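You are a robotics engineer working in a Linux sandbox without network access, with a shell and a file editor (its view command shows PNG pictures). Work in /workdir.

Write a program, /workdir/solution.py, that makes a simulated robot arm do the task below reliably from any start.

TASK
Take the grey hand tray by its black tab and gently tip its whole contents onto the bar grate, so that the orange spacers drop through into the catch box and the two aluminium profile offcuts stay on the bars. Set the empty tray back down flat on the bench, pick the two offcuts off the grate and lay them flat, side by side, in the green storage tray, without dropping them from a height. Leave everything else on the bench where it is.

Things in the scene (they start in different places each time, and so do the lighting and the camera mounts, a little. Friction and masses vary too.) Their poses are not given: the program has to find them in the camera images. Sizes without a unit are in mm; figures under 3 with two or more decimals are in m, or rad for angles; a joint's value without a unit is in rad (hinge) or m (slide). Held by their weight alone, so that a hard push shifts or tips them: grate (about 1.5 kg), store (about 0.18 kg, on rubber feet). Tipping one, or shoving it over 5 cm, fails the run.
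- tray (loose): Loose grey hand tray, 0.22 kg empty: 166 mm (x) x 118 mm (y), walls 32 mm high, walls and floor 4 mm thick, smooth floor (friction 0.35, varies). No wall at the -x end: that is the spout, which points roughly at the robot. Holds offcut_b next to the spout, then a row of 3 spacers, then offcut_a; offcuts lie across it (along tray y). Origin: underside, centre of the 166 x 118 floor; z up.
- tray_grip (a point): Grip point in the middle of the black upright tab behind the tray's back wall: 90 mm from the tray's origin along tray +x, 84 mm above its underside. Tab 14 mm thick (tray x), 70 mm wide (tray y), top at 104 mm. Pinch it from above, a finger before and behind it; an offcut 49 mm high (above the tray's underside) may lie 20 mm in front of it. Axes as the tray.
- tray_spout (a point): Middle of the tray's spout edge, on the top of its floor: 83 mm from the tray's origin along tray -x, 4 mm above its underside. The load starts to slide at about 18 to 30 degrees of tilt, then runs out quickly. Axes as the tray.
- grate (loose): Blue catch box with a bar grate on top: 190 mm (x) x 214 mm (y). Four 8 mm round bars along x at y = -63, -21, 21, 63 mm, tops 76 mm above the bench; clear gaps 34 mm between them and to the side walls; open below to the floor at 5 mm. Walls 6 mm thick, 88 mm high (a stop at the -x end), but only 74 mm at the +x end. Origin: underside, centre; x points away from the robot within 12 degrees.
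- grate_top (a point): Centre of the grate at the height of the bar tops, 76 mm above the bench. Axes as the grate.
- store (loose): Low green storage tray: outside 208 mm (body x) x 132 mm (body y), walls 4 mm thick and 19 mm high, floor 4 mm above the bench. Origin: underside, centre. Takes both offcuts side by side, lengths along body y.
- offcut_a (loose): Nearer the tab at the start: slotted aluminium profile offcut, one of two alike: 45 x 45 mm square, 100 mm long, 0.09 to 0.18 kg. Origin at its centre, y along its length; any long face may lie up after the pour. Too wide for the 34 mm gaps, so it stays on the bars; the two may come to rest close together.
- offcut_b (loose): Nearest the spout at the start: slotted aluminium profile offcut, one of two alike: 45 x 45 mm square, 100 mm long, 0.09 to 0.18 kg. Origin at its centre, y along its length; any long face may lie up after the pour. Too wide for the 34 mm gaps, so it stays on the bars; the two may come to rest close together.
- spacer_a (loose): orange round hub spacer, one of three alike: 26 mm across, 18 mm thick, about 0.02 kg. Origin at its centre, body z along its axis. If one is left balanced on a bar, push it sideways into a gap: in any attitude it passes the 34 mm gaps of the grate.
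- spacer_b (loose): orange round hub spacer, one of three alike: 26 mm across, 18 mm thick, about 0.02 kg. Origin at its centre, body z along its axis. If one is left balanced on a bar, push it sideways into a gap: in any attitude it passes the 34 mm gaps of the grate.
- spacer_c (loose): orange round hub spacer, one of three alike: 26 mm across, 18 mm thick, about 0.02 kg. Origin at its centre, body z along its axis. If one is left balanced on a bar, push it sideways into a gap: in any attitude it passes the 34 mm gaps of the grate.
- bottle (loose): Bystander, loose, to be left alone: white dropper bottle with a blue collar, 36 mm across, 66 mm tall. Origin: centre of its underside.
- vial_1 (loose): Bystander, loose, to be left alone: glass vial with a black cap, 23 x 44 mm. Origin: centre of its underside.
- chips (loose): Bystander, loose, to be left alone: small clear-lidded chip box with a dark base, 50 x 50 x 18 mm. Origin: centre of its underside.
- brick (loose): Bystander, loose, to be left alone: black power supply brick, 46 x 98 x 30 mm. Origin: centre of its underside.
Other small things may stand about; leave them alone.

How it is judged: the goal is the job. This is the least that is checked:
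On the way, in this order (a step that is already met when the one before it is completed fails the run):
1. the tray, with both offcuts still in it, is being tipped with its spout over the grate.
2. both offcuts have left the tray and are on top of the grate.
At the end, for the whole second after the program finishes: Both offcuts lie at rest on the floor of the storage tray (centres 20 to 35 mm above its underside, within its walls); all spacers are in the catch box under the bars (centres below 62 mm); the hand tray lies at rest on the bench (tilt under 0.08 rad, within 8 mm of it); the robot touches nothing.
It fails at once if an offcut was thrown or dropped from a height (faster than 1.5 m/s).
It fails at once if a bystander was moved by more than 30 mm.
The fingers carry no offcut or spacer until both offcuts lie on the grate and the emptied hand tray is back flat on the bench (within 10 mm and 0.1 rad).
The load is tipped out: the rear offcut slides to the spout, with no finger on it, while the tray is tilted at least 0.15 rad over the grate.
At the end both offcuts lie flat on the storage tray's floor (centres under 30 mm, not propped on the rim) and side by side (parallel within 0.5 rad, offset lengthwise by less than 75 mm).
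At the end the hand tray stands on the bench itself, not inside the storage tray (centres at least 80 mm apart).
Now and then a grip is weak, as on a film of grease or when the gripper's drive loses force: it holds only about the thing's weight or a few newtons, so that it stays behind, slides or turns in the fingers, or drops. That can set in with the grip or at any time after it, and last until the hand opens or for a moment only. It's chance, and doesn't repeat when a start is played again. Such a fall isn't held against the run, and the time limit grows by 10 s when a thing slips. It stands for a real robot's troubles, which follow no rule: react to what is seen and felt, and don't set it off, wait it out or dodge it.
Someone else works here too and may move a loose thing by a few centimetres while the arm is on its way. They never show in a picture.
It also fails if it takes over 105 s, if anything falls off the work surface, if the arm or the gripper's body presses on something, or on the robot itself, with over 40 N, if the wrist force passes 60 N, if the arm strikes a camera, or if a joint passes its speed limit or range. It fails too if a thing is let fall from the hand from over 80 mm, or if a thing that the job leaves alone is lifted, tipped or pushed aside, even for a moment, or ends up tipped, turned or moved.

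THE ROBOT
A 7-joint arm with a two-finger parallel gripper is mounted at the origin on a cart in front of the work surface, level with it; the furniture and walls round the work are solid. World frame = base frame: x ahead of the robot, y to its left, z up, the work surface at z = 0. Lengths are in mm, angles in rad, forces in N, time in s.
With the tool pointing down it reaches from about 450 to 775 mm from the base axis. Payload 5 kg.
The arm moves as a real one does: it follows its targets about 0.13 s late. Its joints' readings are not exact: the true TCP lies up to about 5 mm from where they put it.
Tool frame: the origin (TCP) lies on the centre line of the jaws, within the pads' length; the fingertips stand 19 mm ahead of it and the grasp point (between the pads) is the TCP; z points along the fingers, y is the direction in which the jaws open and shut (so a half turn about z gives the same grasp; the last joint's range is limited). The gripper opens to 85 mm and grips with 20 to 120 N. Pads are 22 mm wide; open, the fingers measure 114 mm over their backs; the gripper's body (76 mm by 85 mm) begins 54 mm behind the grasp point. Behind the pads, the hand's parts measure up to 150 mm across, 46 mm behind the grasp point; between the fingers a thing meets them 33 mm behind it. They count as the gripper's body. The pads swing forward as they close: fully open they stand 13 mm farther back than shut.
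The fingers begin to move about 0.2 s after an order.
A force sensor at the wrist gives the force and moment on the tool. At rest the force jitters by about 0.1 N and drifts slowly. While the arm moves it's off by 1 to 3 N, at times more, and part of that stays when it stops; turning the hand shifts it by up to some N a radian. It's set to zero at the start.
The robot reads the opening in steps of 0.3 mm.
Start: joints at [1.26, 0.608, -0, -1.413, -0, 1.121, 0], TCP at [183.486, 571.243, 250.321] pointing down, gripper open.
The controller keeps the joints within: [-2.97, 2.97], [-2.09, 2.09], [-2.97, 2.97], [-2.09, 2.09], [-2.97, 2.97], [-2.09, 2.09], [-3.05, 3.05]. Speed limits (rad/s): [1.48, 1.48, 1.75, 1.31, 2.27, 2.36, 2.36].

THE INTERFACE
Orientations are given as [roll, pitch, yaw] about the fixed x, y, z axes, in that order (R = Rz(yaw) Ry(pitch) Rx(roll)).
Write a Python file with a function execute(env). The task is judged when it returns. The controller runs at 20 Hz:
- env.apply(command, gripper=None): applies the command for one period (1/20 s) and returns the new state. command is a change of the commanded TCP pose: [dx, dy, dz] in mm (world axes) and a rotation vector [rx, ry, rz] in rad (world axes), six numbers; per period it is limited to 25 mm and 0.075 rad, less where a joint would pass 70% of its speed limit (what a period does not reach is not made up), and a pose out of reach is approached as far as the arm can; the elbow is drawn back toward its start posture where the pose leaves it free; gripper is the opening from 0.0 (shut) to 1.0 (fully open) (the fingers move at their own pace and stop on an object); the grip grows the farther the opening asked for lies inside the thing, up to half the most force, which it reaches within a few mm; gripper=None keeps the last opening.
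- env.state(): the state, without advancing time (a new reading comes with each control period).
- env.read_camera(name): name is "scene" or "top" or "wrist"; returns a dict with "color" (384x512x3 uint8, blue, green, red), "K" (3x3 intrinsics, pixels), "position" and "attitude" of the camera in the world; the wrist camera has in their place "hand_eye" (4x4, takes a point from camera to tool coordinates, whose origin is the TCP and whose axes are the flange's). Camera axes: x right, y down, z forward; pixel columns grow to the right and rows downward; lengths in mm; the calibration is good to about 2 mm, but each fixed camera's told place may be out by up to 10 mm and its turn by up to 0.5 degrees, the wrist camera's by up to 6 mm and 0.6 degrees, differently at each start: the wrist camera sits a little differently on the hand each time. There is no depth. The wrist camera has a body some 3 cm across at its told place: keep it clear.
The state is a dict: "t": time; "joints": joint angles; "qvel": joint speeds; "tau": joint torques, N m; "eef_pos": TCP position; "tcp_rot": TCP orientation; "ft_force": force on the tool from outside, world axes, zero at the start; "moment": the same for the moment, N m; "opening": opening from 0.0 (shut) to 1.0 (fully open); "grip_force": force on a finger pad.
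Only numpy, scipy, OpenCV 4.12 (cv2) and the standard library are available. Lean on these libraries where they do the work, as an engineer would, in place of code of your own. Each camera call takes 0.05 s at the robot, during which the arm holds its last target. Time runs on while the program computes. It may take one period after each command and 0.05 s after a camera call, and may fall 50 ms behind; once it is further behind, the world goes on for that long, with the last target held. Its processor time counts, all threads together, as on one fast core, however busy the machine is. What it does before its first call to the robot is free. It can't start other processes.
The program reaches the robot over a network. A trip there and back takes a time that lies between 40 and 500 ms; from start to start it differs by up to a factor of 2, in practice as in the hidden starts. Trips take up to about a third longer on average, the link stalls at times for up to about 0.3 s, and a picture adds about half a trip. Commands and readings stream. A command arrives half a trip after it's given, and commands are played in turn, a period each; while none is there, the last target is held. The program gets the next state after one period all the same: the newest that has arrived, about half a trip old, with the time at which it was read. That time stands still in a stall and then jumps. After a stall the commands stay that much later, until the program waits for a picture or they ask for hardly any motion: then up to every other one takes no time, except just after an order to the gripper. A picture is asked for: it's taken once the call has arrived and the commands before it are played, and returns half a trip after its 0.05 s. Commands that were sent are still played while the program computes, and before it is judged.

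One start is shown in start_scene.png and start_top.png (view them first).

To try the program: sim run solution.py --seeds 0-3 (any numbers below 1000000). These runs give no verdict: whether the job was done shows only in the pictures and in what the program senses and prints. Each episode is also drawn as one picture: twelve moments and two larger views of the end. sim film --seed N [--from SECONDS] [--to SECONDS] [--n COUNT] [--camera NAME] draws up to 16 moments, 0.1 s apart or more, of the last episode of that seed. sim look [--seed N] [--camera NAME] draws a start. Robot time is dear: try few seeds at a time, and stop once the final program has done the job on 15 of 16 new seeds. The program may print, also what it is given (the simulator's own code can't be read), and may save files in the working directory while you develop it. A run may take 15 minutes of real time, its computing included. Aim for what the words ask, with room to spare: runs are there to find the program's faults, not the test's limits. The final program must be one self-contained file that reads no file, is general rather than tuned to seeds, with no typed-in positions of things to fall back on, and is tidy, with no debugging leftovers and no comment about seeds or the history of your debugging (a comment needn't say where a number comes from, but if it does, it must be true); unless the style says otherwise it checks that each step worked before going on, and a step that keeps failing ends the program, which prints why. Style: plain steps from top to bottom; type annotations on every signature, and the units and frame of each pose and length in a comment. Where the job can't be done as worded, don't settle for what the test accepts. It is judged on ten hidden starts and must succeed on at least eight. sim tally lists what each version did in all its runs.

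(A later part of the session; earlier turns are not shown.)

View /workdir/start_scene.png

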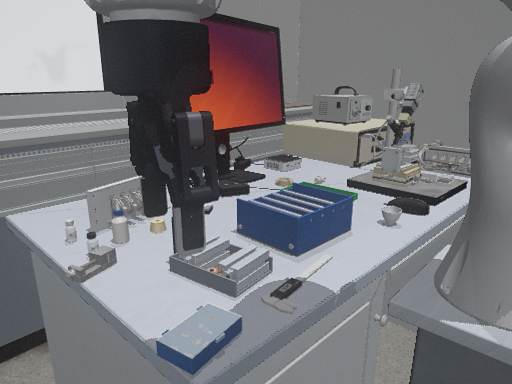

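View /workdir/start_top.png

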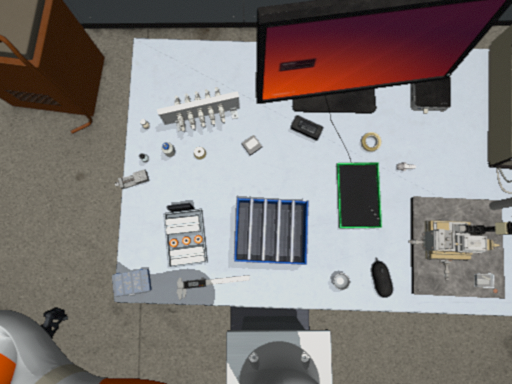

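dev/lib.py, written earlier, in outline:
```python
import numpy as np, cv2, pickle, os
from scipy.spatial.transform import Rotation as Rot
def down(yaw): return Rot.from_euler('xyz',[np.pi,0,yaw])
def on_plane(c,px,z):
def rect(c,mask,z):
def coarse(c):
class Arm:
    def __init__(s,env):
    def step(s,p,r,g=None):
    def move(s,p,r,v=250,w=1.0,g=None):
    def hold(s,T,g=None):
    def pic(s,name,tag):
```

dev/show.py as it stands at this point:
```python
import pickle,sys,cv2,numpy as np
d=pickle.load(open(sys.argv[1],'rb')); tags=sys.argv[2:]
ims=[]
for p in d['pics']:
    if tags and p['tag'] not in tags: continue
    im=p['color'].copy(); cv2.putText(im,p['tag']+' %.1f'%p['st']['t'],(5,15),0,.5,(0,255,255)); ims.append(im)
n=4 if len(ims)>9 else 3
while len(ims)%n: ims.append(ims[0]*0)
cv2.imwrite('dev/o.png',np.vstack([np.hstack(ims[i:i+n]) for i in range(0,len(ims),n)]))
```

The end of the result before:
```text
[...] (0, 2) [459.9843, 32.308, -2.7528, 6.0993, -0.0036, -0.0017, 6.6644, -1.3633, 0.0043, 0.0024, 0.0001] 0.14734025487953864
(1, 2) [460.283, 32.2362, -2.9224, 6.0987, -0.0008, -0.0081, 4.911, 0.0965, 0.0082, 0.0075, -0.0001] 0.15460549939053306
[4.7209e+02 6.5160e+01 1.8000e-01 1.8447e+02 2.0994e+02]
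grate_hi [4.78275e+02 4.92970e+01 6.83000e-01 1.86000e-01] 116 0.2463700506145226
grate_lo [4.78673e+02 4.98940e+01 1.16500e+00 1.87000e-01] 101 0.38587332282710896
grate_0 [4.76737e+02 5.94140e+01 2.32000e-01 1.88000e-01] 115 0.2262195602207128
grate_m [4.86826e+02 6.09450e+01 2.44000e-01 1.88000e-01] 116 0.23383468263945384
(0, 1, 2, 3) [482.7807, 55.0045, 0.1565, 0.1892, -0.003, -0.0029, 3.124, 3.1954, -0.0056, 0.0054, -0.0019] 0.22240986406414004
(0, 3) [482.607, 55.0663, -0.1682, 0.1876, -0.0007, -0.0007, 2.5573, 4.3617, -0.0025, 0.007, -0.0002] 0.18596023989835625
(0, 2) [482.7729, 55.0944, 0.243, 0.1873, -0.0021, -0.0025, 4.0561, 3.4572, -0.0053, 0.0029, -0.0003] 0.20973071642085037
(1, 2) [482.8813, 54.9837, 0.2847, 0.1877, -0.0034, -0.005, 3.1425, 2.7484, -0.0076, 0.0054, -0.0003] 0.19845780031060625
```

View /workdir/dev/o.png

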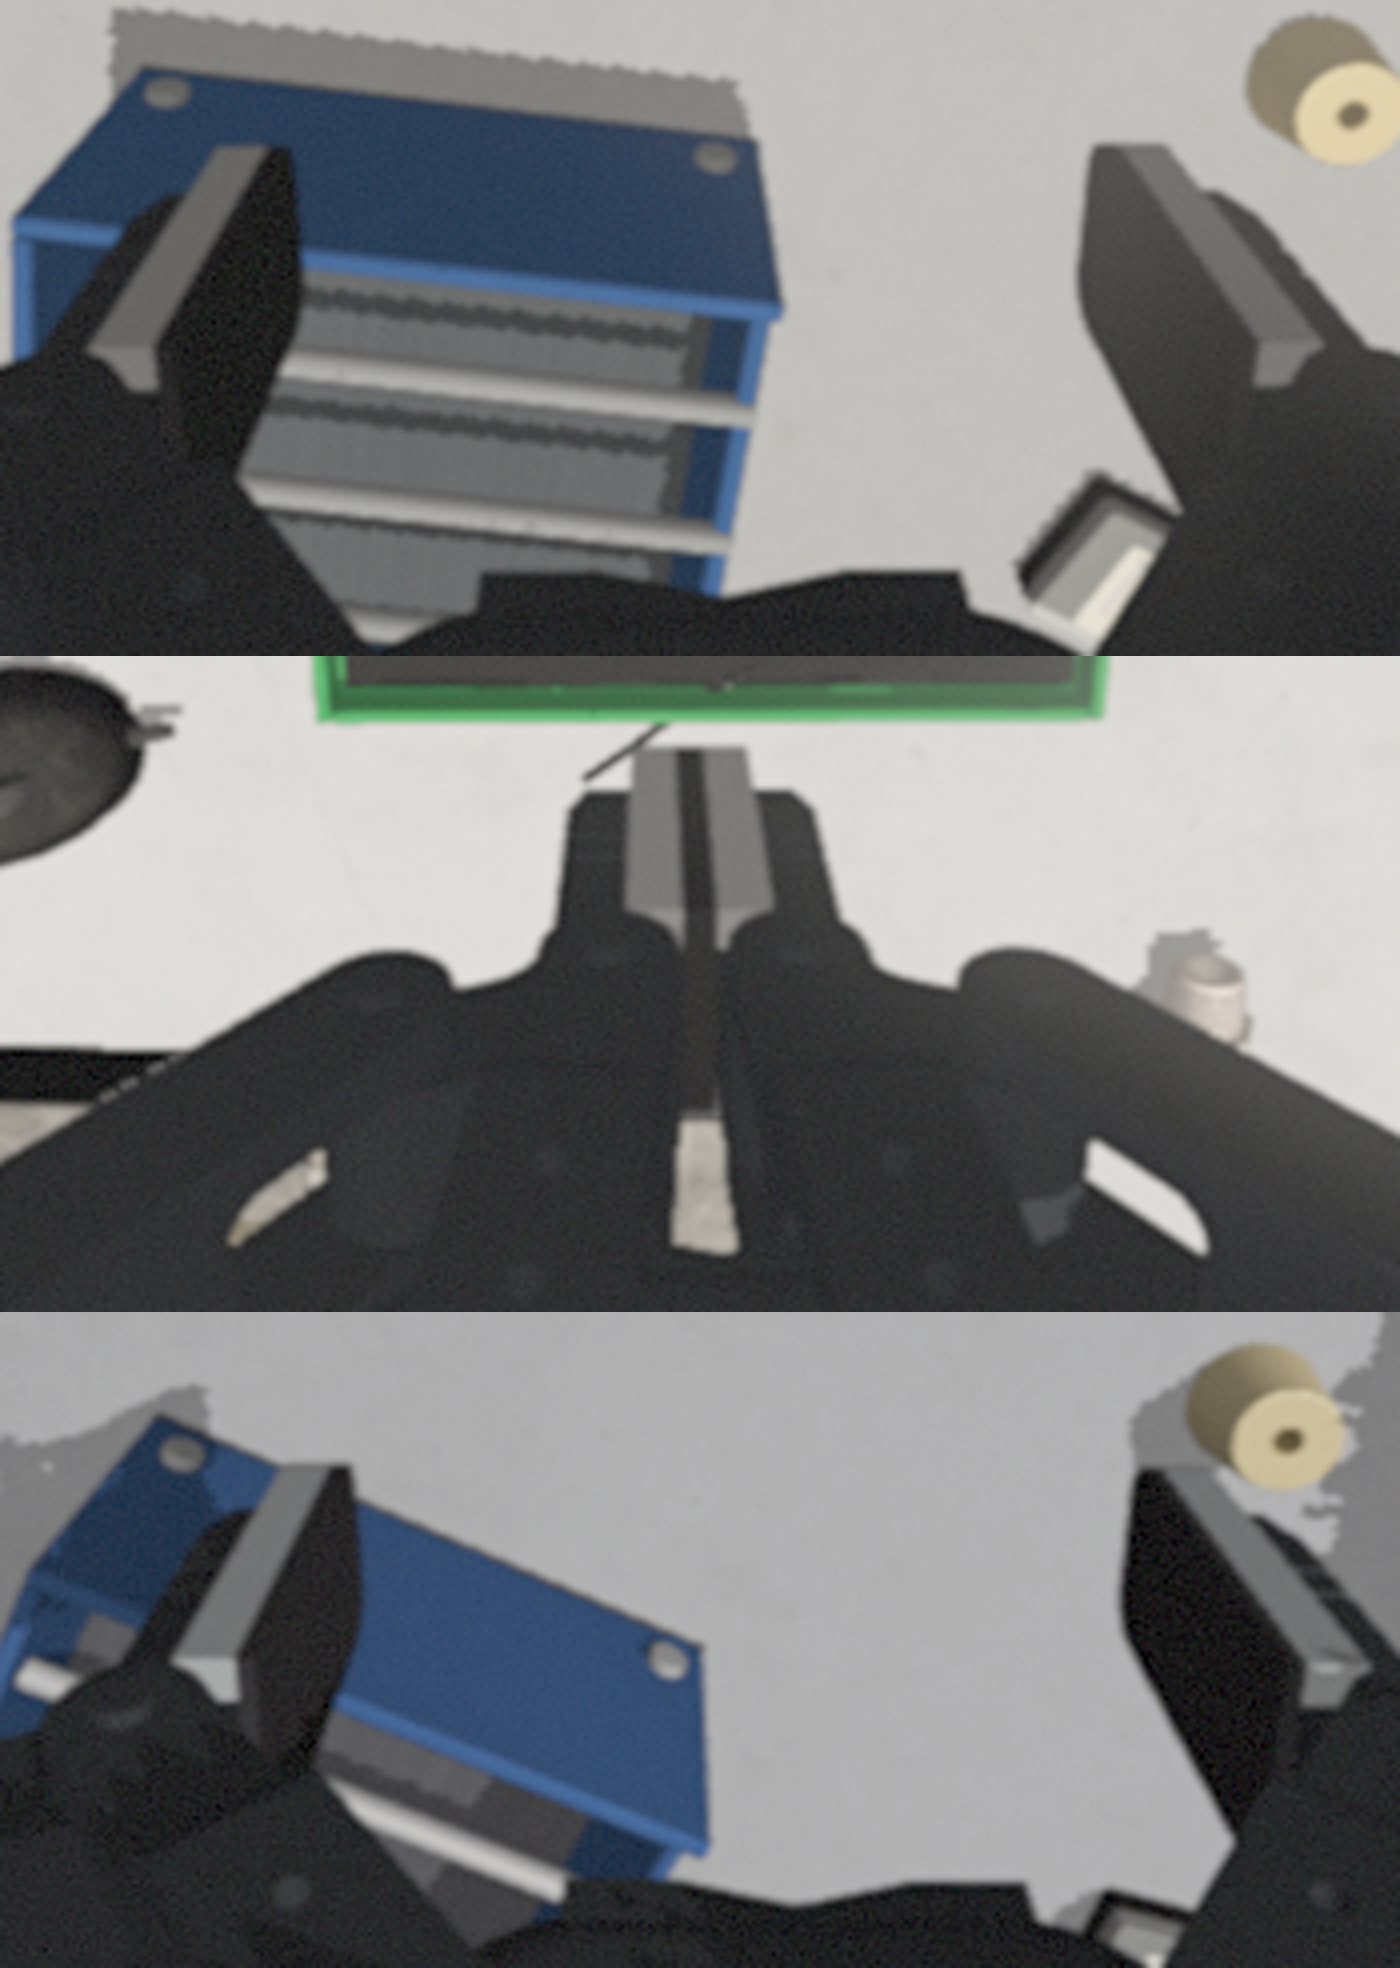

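```bash
cd /workdir; cat >> dev/lib.py <<'E'

from scipy.optimize import least_squares
from scipy.ndimage import map_coordinates
import itertools
def campose(p,e):
    if 'hand_eye' not in p: return Rot.from_euler('xyz',p['attitude']).as_matrix(),np.array(p['position'])
    R=Rot.from_euler('xyz',p['st']['tcp_rot']).as_matrix(); H=np.array(p['hand_eye'])
    return R@Rot.from_rotvec(e[3:]).as_matrix()@H[:3,:3], p['st']['eef_pos']+R@(H[:3,3]+e[:3])
def proj(p,X,e):
    R,t=campose(p,e); x=(X-t)@R@np.array(p['K']).T; return x[:,:2]/x[:,2:]
def body(q,X): return Rot.from_euler('z',q[3]).apply(X)+q[:3]
def outline(p,e,q,lo,hi,grate=False):
    eye=Rot.from_euler('z',-q[3]).apply(campose(p,e)[1]-q[:3]); P=[];T=[];N=[]
    b=np.array([lo,hi],float)
    for k in range(3):
        i,j=(k+1)%3,(k+2)%3
        for si,sj in itertools.product((0,1),(0,1)):
            fi=(eye[i]-b[si,i])*(2*si-1)>0; fj=(eye[j]-b[sj,j])*(2*sj-1)>0
            if fi==fj: continue
            s=np.arange(b[0,k]+3,b[1,k]-2.9,4); x=np.zeros((len(s),3)); x[:,k]=s; x[:,i]=b[si,i]; x[:,j]=b[sj,j]
            if grate and k==1 and si==1 and sj==1: x[:,2]=74
            n=np.zeros(3); n[i]=2*si-1; n[j]=2*sj-1
            P.append(x); T.append(np.tile(np.eye(3)[k],(len(s),1))); N.append(np.tile(n,(len(s),1)))
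    return np.vstack(P),np.vstack(T),np.vstack(N)
def edges(p,F,q,e,w,lo,hi,grate,thr):
    P,T,N=outline(p,e,q,lo,hi,grate)
    u=proj(p,body(q,P),e); t=proj(p,body(q,P+T),e)-u; o=proj(p,body(q,P+N),e)-u
    n=np.c_[t[:,1],-t[:,0]]; n/=np.linalg.norm(n,axis=1)[:,None]; n*=np.sign((n*o).sum(1))[:,None]
    s=np.arange(-w,w+.01,.25); pts=u[:,None]+s[None,:,None]*n[:,None]
    f=lambda d: map_coordinates(F,[(pts+d*n[:,None])[...,1],(pts+d*n[:,None])[...,0]],order=1,mode='nearest')
    g=f(-1)-f(1); g*= (f(2.5)<thr)
    k=g.argmax(1); ok=g.max(1)>8
    return P[ok],(u+s[k][:,None]*n)[ok],n[ok]
GL,GH=(-95,-107,0),(95,107,88)
def blue(p): im=p['color'].astype(float); return im[...,0]-im[...,2]
def fit(p,F,q,e,lo,hi,grate,thr,ws,free=[0,1,2,3]):
    q=np.array(q,float)
    for w in ws:
        P,u,n=edges(p,F,q,e,w,lo,hi,grate,thr)
        def res(x):
            z=q.copy(); z[free]=x; return ((proj(p,body(z,P),e)-u)*n).sum(1)
        r=least_squares(res,q[free],loss='soft_l1',f_scale=.5,x_scale='jac'); q[free]=r.x
    return q,(P,u,n),r.fun
def calib(ps,g):
    e=np.zeros(6); obs=[]
    for p in ps:
        q,o,_=fit(p,blue(p),[g[0],g[1],0,g[2]],e,GL,GH,True,14,(25,8,4)); obs.append((p,*o))
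    def res(x): return np.concatenate([((proj(p,body(x[:4],P),x[4:])-u)*n).sum(1) for p,P,u,n in obs]+[x[4:7]/4,x[7:]/.006])
    r=least_squares(res,np.r_[q,e],loss='soft_l1',f_scale=.5,x_scale='jac'); return r.x[:4],r.x[4:]
def tabfit(p,q,e):
    v=p['color'].max(2).astype(float); F=-np.minimum(v,60)
    return fit(p,F,q,e,(83,-35,20),(97,35,104),False,-25,(20,8,3),[0,1,3])
E
cat > dev/t.py <<'E'
import sys; sys.path.insert(0,'dev')
from lib import *
ims=[]
for f in sys.argv[1:]:
    d=pickle.load(open(f,'rb')); pics={p['tag']:p for p in d['pics']}
    g,_,t=coarse(pics['top'])
    G,e=calib([pics['grate_0'],pics['grate_lo']],g); print(G.round(3),e.round(3),np.round(t,3))
    for tag in ['tray_hi','tray_lo','tray_hi2']:
        p=pics[tag]; q,(P,u,n),r=tabfit(p,[t[0],t[1],G[2],t[2]],e); print(tag,q.round(3),body(q,[90,0,84]).round(1),len(r),np.median(abs(r)))
        im=cv2.resize((255*(p['color']/255.)**.6).astype(np.uint8),None,fx=3,fy=3)
        for x in proj(p,body(q,P),e): cv2.circle(im,tuple((x*3+1).astype(int)),1,(0,0,255),-1)
        ims.append(im[250:1000,750:1250])
cv2.imwrite('dev/o.png',np.vstack([np.hstack(ims[:3]),np.hstack(ims[3:])]))
E
python3 dev/t.py data/e1*
```

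View /workdir/dev/o.png

```text
[ 4.59875e+02  3.26630e+01 -2.69300e+00 -1.84000e-01] [ 6.179e+00  6.720e-01 -0.000e+00  1.100e-02  4.000e-03 -0.000e+00] [4.73371e+02 3.07457e+02 2.68000e-01 2.91520e+01 1.03243e+02]
tray_hi [ 366.729 1180.774   -2.693   -2.802] [ 281.9 1150.8   81.3] 16 0.2228013060206937
tray_lo [ 4.72790e+02  3.21768e+02 -2.69300e+00  3.67000e-01] [556.8 354.1  81.3] 28 1.540845842024943
tray_hi2 [ 4.77213e+02  3.16289e+02 -2.69300e+00  2.99000e-01] [563.2 342.8  81.3] 68 0.9783784162754601
[4.82733e+02 5.52530e+01 1.35000e-01 1.87000e-01] [ 2.888e+00  4.093e+00  0.000e+00 -3.000e-03  7.000e-03 -0.000e+00] [4.47566e+02 2.86201e+02 3.16000e-01 2.80640e+01 1.07164e+02]
tray_hi [4.68743e+02 2.70773e+02 1.35000e-01 3.99000e-01] [551.7 305.7  84.1] 73 0.38428640228683825
tray_lo [4.49634e+02 3.01732e+02 1.35000e-01 4.30000e-02] [539.6 305.6  84.1] 38 0.25933796913190943
tray_hi2 [4.63686e+02 2.74886e+02 1.35000e-01 3.96000e-01] [546.7 309.6  84.1] 72 1.1299487607712304
```

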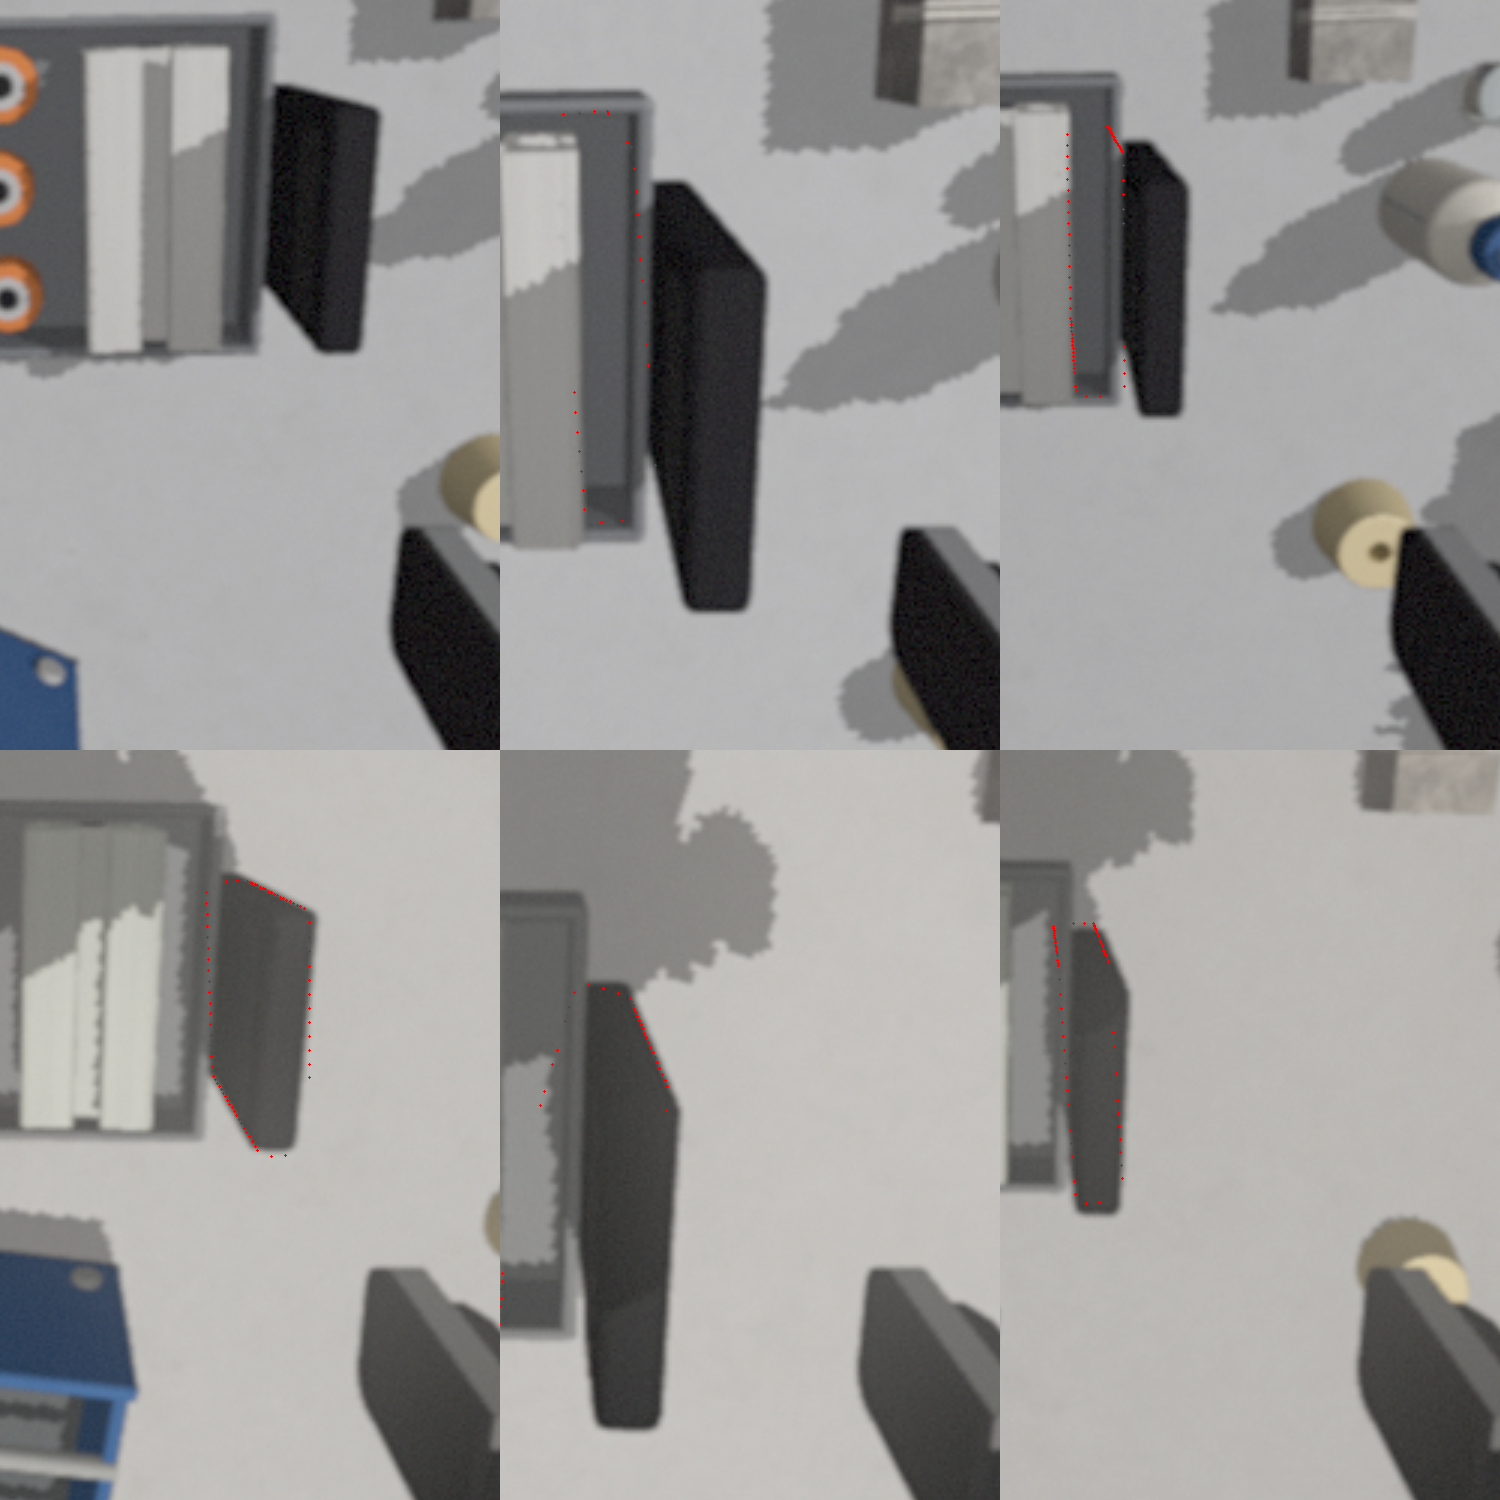

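```bash
cd /workdir; cat >> dev/lib.py <<'E'
def ortho(p,e,img,q,z,half,border=cv2.BORDER_REPLICATE):
    s=np.array([[-half,-half],[half,-half],[half,half],[-half,half]],float)
    u=proj(p,body(q,np.c_[s,np.full(4,z)]),e)
    H=cv2.getPerspectiveTransform((s+half).astype(np.float32),u.astype(np.float32))
    return cv2.warpPerspective(img,H,(2*half+1,2*half+1),flags=cv2.INTER_LINEAR|cv2.WARP_INVERSE_MAP,borderMode=border)
def kernel(boxes):
    h=np.max(np.abs([b[:4] for b in boxes]).reshape(-1,2,2),axis=(0,2)); h=np.ceil(h).astype(int)
    x=np.arange(-h[0],h[0]+1); y=np.arange(-h[1],h[1]+1); k=np.zeros((len(y),len(x)),np.float32)
    for x0,x1,y0,y1,w in boxes:
        m=np.outer(np.clip(np.minimum(y-y0,y1-y)+.5,0,1),np.clip(np.minimum(x-x0,x1-x)+.5,0,1)); k+=w*m/m.sum()
    return k
def search(p,e,F,q,z,k,reach,yaws):
    best=(-9,)
    half=reach+max(k.shape)//2
    for dy in yaws:
        qq=np.array(q,float); qq[3]+=dy
        s=cv2.filter2D(ortho(p,e,F,qq,z,half),-1,k)[half-reach:half+reach+1,half-reach:half+reach+1]
        _,m,_,(i,j)=cv2.minMaxLoc(s)
        if m>best[0]: best=(m,np.r_[body(qq,[i-reach,j-reach,0]),qq[3]])
    return best
TABK=kernel([(-7,7,-35,35,-.5),(3,7,-35,35,-.25),(7,11,-35,35,.5),(-7,7,35,39,.25),(-7,7,-39,-35,.25),(-7,7,31,35,-.125),(-7,7,-35,-31,-.125)])
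def tabfind(p,e,q):
    v=p['color'].max(2).astype(np.float32)
    o=cv2.blur(ortho(p,e,v,q,104,60),(5,5)); lo=np.percentile(o,2); hi=np.percentile(v,90)
    F=np.clip((v-lo)/(.35*(hi-lo)),0,1).astype(np.float32)
    m,q=search(p,e,F,q,104,TABK,55,np.arange(-.5,.51,.05))
    return search(p,e,F,q,104,TABK,5,np.arange(-.05,.051,.01))
E
cat > dev/t.py <<'E'
import sys,time; sys.path.insert(0,'dev')
from lib import *
for f in sys.argv[1:]:
    d=pickle.load(open(f,'rb')); pics={p['tag']:p for p in d['pics']}
    g,_,t=coarse(pics['top'])
    G,e=calib([pics['grate_0'],pics['grate_lo']],g)
    q=np.array([t[0],t[1],G[2],t[2]]); q[:3]=body(q,[90,0,0])
    for tag in ['tray_hi','tray_lo','tray_hi2']:
        t0=time.process_time(); m,r=tabfind(pics[tag],e,q); print(tag,m,r.round(2).tolist(),time.process_time()-t0)
E
python3 dev/t.py data/e1*
cat > dev/e2.py <<'E'
import sys; sys.path.insert(0,'/workdir/dev')
from lib import *
cv2.setNumThreads(1)
def execute(env):
    a=Arm(env); g,st,t=coarse(a.pic('top','top'))
    def look(q,xyz,dyaw,tag):
        a.move(body(q,xyz),down(q[3]+dyaw),v=350,w=1.2); a.hold(.35); return a.pic('wrist',tag)
    G=np.array([g[0],g[1],0,g[2]])
    G,e=calib([look(G,[-10,9,260],0,'grate_0'),look(G,[9,-10,230],np.pi/2,'grate_90')],g); print(G.round(2),e.round(3))
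    T=np.array([t[0],t[1],G[2],t[2]]); T[:3]=body(T,[90,0,0])
    m,T=tabfind(look(T,[-55,-45,190],np.pi/2,'tray'),e,T); print(m,T.round(2))
    R0=down(T[3]+np.pi/2)
    a.move(body(T,[0,0,140]),R0); a.hold(.3); a.pic('wrist','pre')
    a.move(body(T,[0,0,84]),R0,v=120); a.hold(.2); s=a.hold(1.3,0.); print('grip',s['opening']*85,s['grip_force'],s['ft_force'],s['moment'])
    a.pic('wrist','held0'); a.pic('scene','held0s')
    a.move(body(T,[0,0,84+105]),R0,v=150); s=a.hold(.5); print('lift',s['opening']*85,s['grip_force'],s['ft_force'],s['moment'])
    a.pic('wrist','held1'); a.pic('scene','held1s')
    def pose(x,z,th):
        R=Rot.from_euler('z',G[3])*Rot.from_euler('y',-th)
        return body(G,[x,0,z])+R.apply([173,0,84]),R*down(np.pi/2)
    def path(p0,p1,T):
        n=int(T/DT)
        for i in range(1,n+1):
            u=(1-np.cos(np.pi*i/n))/2; a.step(*pose(*(np.array(p0)*(1-u)+u*np.array(p1))))
    a.move(*pose(-35,105,0),v=200); a.hold(.3); a.pic('wrist','over'); a.pic('scene','overs')
    path((-35,105,0),(-35,81,.2),1.2); a.hold(.3); a.pic('scene','s1'); a.pic('wrist','w1')
    path((-35,81,.2),(-35,81,.56),4); a.hold(.5); a.pic('scene','s2'); a.pic('wrist','w2')
    path((-35,81,.56),(75,81,.56),3); a.hold(.3); a.pic('scene','s3'); a.pic('wrist','w3')
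    path((75,81,.56),(95,115,.56),.8); a.move(*pose(60,115,0),w=.8)
    a.move(body(T,[0,0,84+115]),R0,v=250); a.move(body(T,[0,0,85]),R0,v=120); s=a.hold(.5); print('down',s['ft_force'])
    a.hold(1,1.); a.move(body(T,[0,0,200]),R0)
    look(G,[9,-50,230],np.pi/2,'after'); look(G,[-40,-40,190],np.pi/2,'after_b'); look(G,[40,-40,190],np.pi/2,'after_a')
    a.save('e2')
E
sim run dev/e2.py --seeds 1-2
```

```text
tray_hi 0.7203283905982971 [581.01, 342.2, -2.69, 0.29] 0.08581036999999991
tray_lo 0.6242023706436157 [582.24, 341.51, -2.69, 0.28] 0.08456297000000013
tray_hi2 0.6536511778831482 [581.01, 342.2, -2.69, 0.28] 0.08300187999999986
tray_hi 0.6848846077919006 [548.87, 307.8, 0.14, 0.3] 0.1193407409999998
tray_lo 0.6426598429679871 [550.45, 306.19, 0.14, 0.3] 0.12564256000000018
tray_hi2 0.6373419165611267 [549.19, 306.85, 0.14, 0.3] 0.12242152000000006
seed 1: ran (40.44 s)
  peaks (forces smoothed over 0.04 s; joint_speed as a share of its limit): {'wrist_N': 6.36, 'joint_speed': 0.7}
  printed:
    [4.827e+02 5.520e+01 1.200e-01 1.900e-01] [ 2.792  3.336  0.    -0.006  0.007 -0.   ]
    0.6449013948440552 [5.4919e+02 3.0685e+02 1.2000e-01 3.1000e-01]
    grip 13.302400468384073 59.50108051300049 [1.32352179 0.7845703  2.38164813] [ 0.15110518 -0.29410407 -0.00236773]
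    lift 13.302400468384073 58.50742757320404 [ 0.43520879  0.66341824 -5.42567032] [ 0.15066717 -0.43877219 -0.02175047]
    down [-0.03085798  0.75073259 -1.78634004]
    saved 400149
seed 2: ran (43.6 s, 0.06 s of it while the program computed)
  peaks (forces smoothed over 0.04 s; joint_speed as a share of its limit): {'wrist_N': 6.75, 'joint_speed': 0.69}; upsets: ['grate was moved 19 mm at 40.2 s']
  printed:
    [ 4.6761e+02  2.2620e+01 -1.7600e+00 -1.6000e-01] [ 6.95e+00 -1.79e-01  0.00e+00  3.00e-03 -0.00e+00 -0.00e+00]
    0.7315139174461365 [ 5.3175e+02  3.2619e+02 -1.7600e+00  8.0000e-02]
    grip 13.302400468384073 59.45598006248474 [ 0.48248329 -0.2991491   1.96880288] [-0.02235821 -0.29792099 -0.00323034]
    lift 13.302400468384073 58.54898929595947 [ 0.38476972 -0.17359805 -5.16774548] [ 0.03731095 -0.32418461 -0.01862539]
    down [ 0.60938148  0.03003534 -2.10725535]
    saved 389927
seed 1 drawn, picture: /workdir/pics/film_8_1.png
seed 2 drawn, picture: /workdir/pics/film_8_2.png
2 run
```

```bash
cd /workdir; python3 dev/show.py data/e2_400149.pkl pre held0 held1 held1s over overs s1 w1 s2 w2 s3 w3 after after_b after_a; cp dev/o.png dev/o2.png;  python3 dev/show.py data/e2_389927.pkl  w1 s2 w2 s3 w3 after after_b after_a; python3 -c "import matplotlib; print(matplotlib.__version__)"
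```

View /workdir/dev/o2.png

View /workdir/dev/o.png

View /workdir/pics/film_8_2.png

```text
Traceback (most recent call last):
  File "<string>", line 1, in <module>
    import matplotlib; print(matplotlib.__version__)
    ^^^^^^^^^^^^^^^^^
ModuleNotFoundError: No module named 'matplotlib'
```

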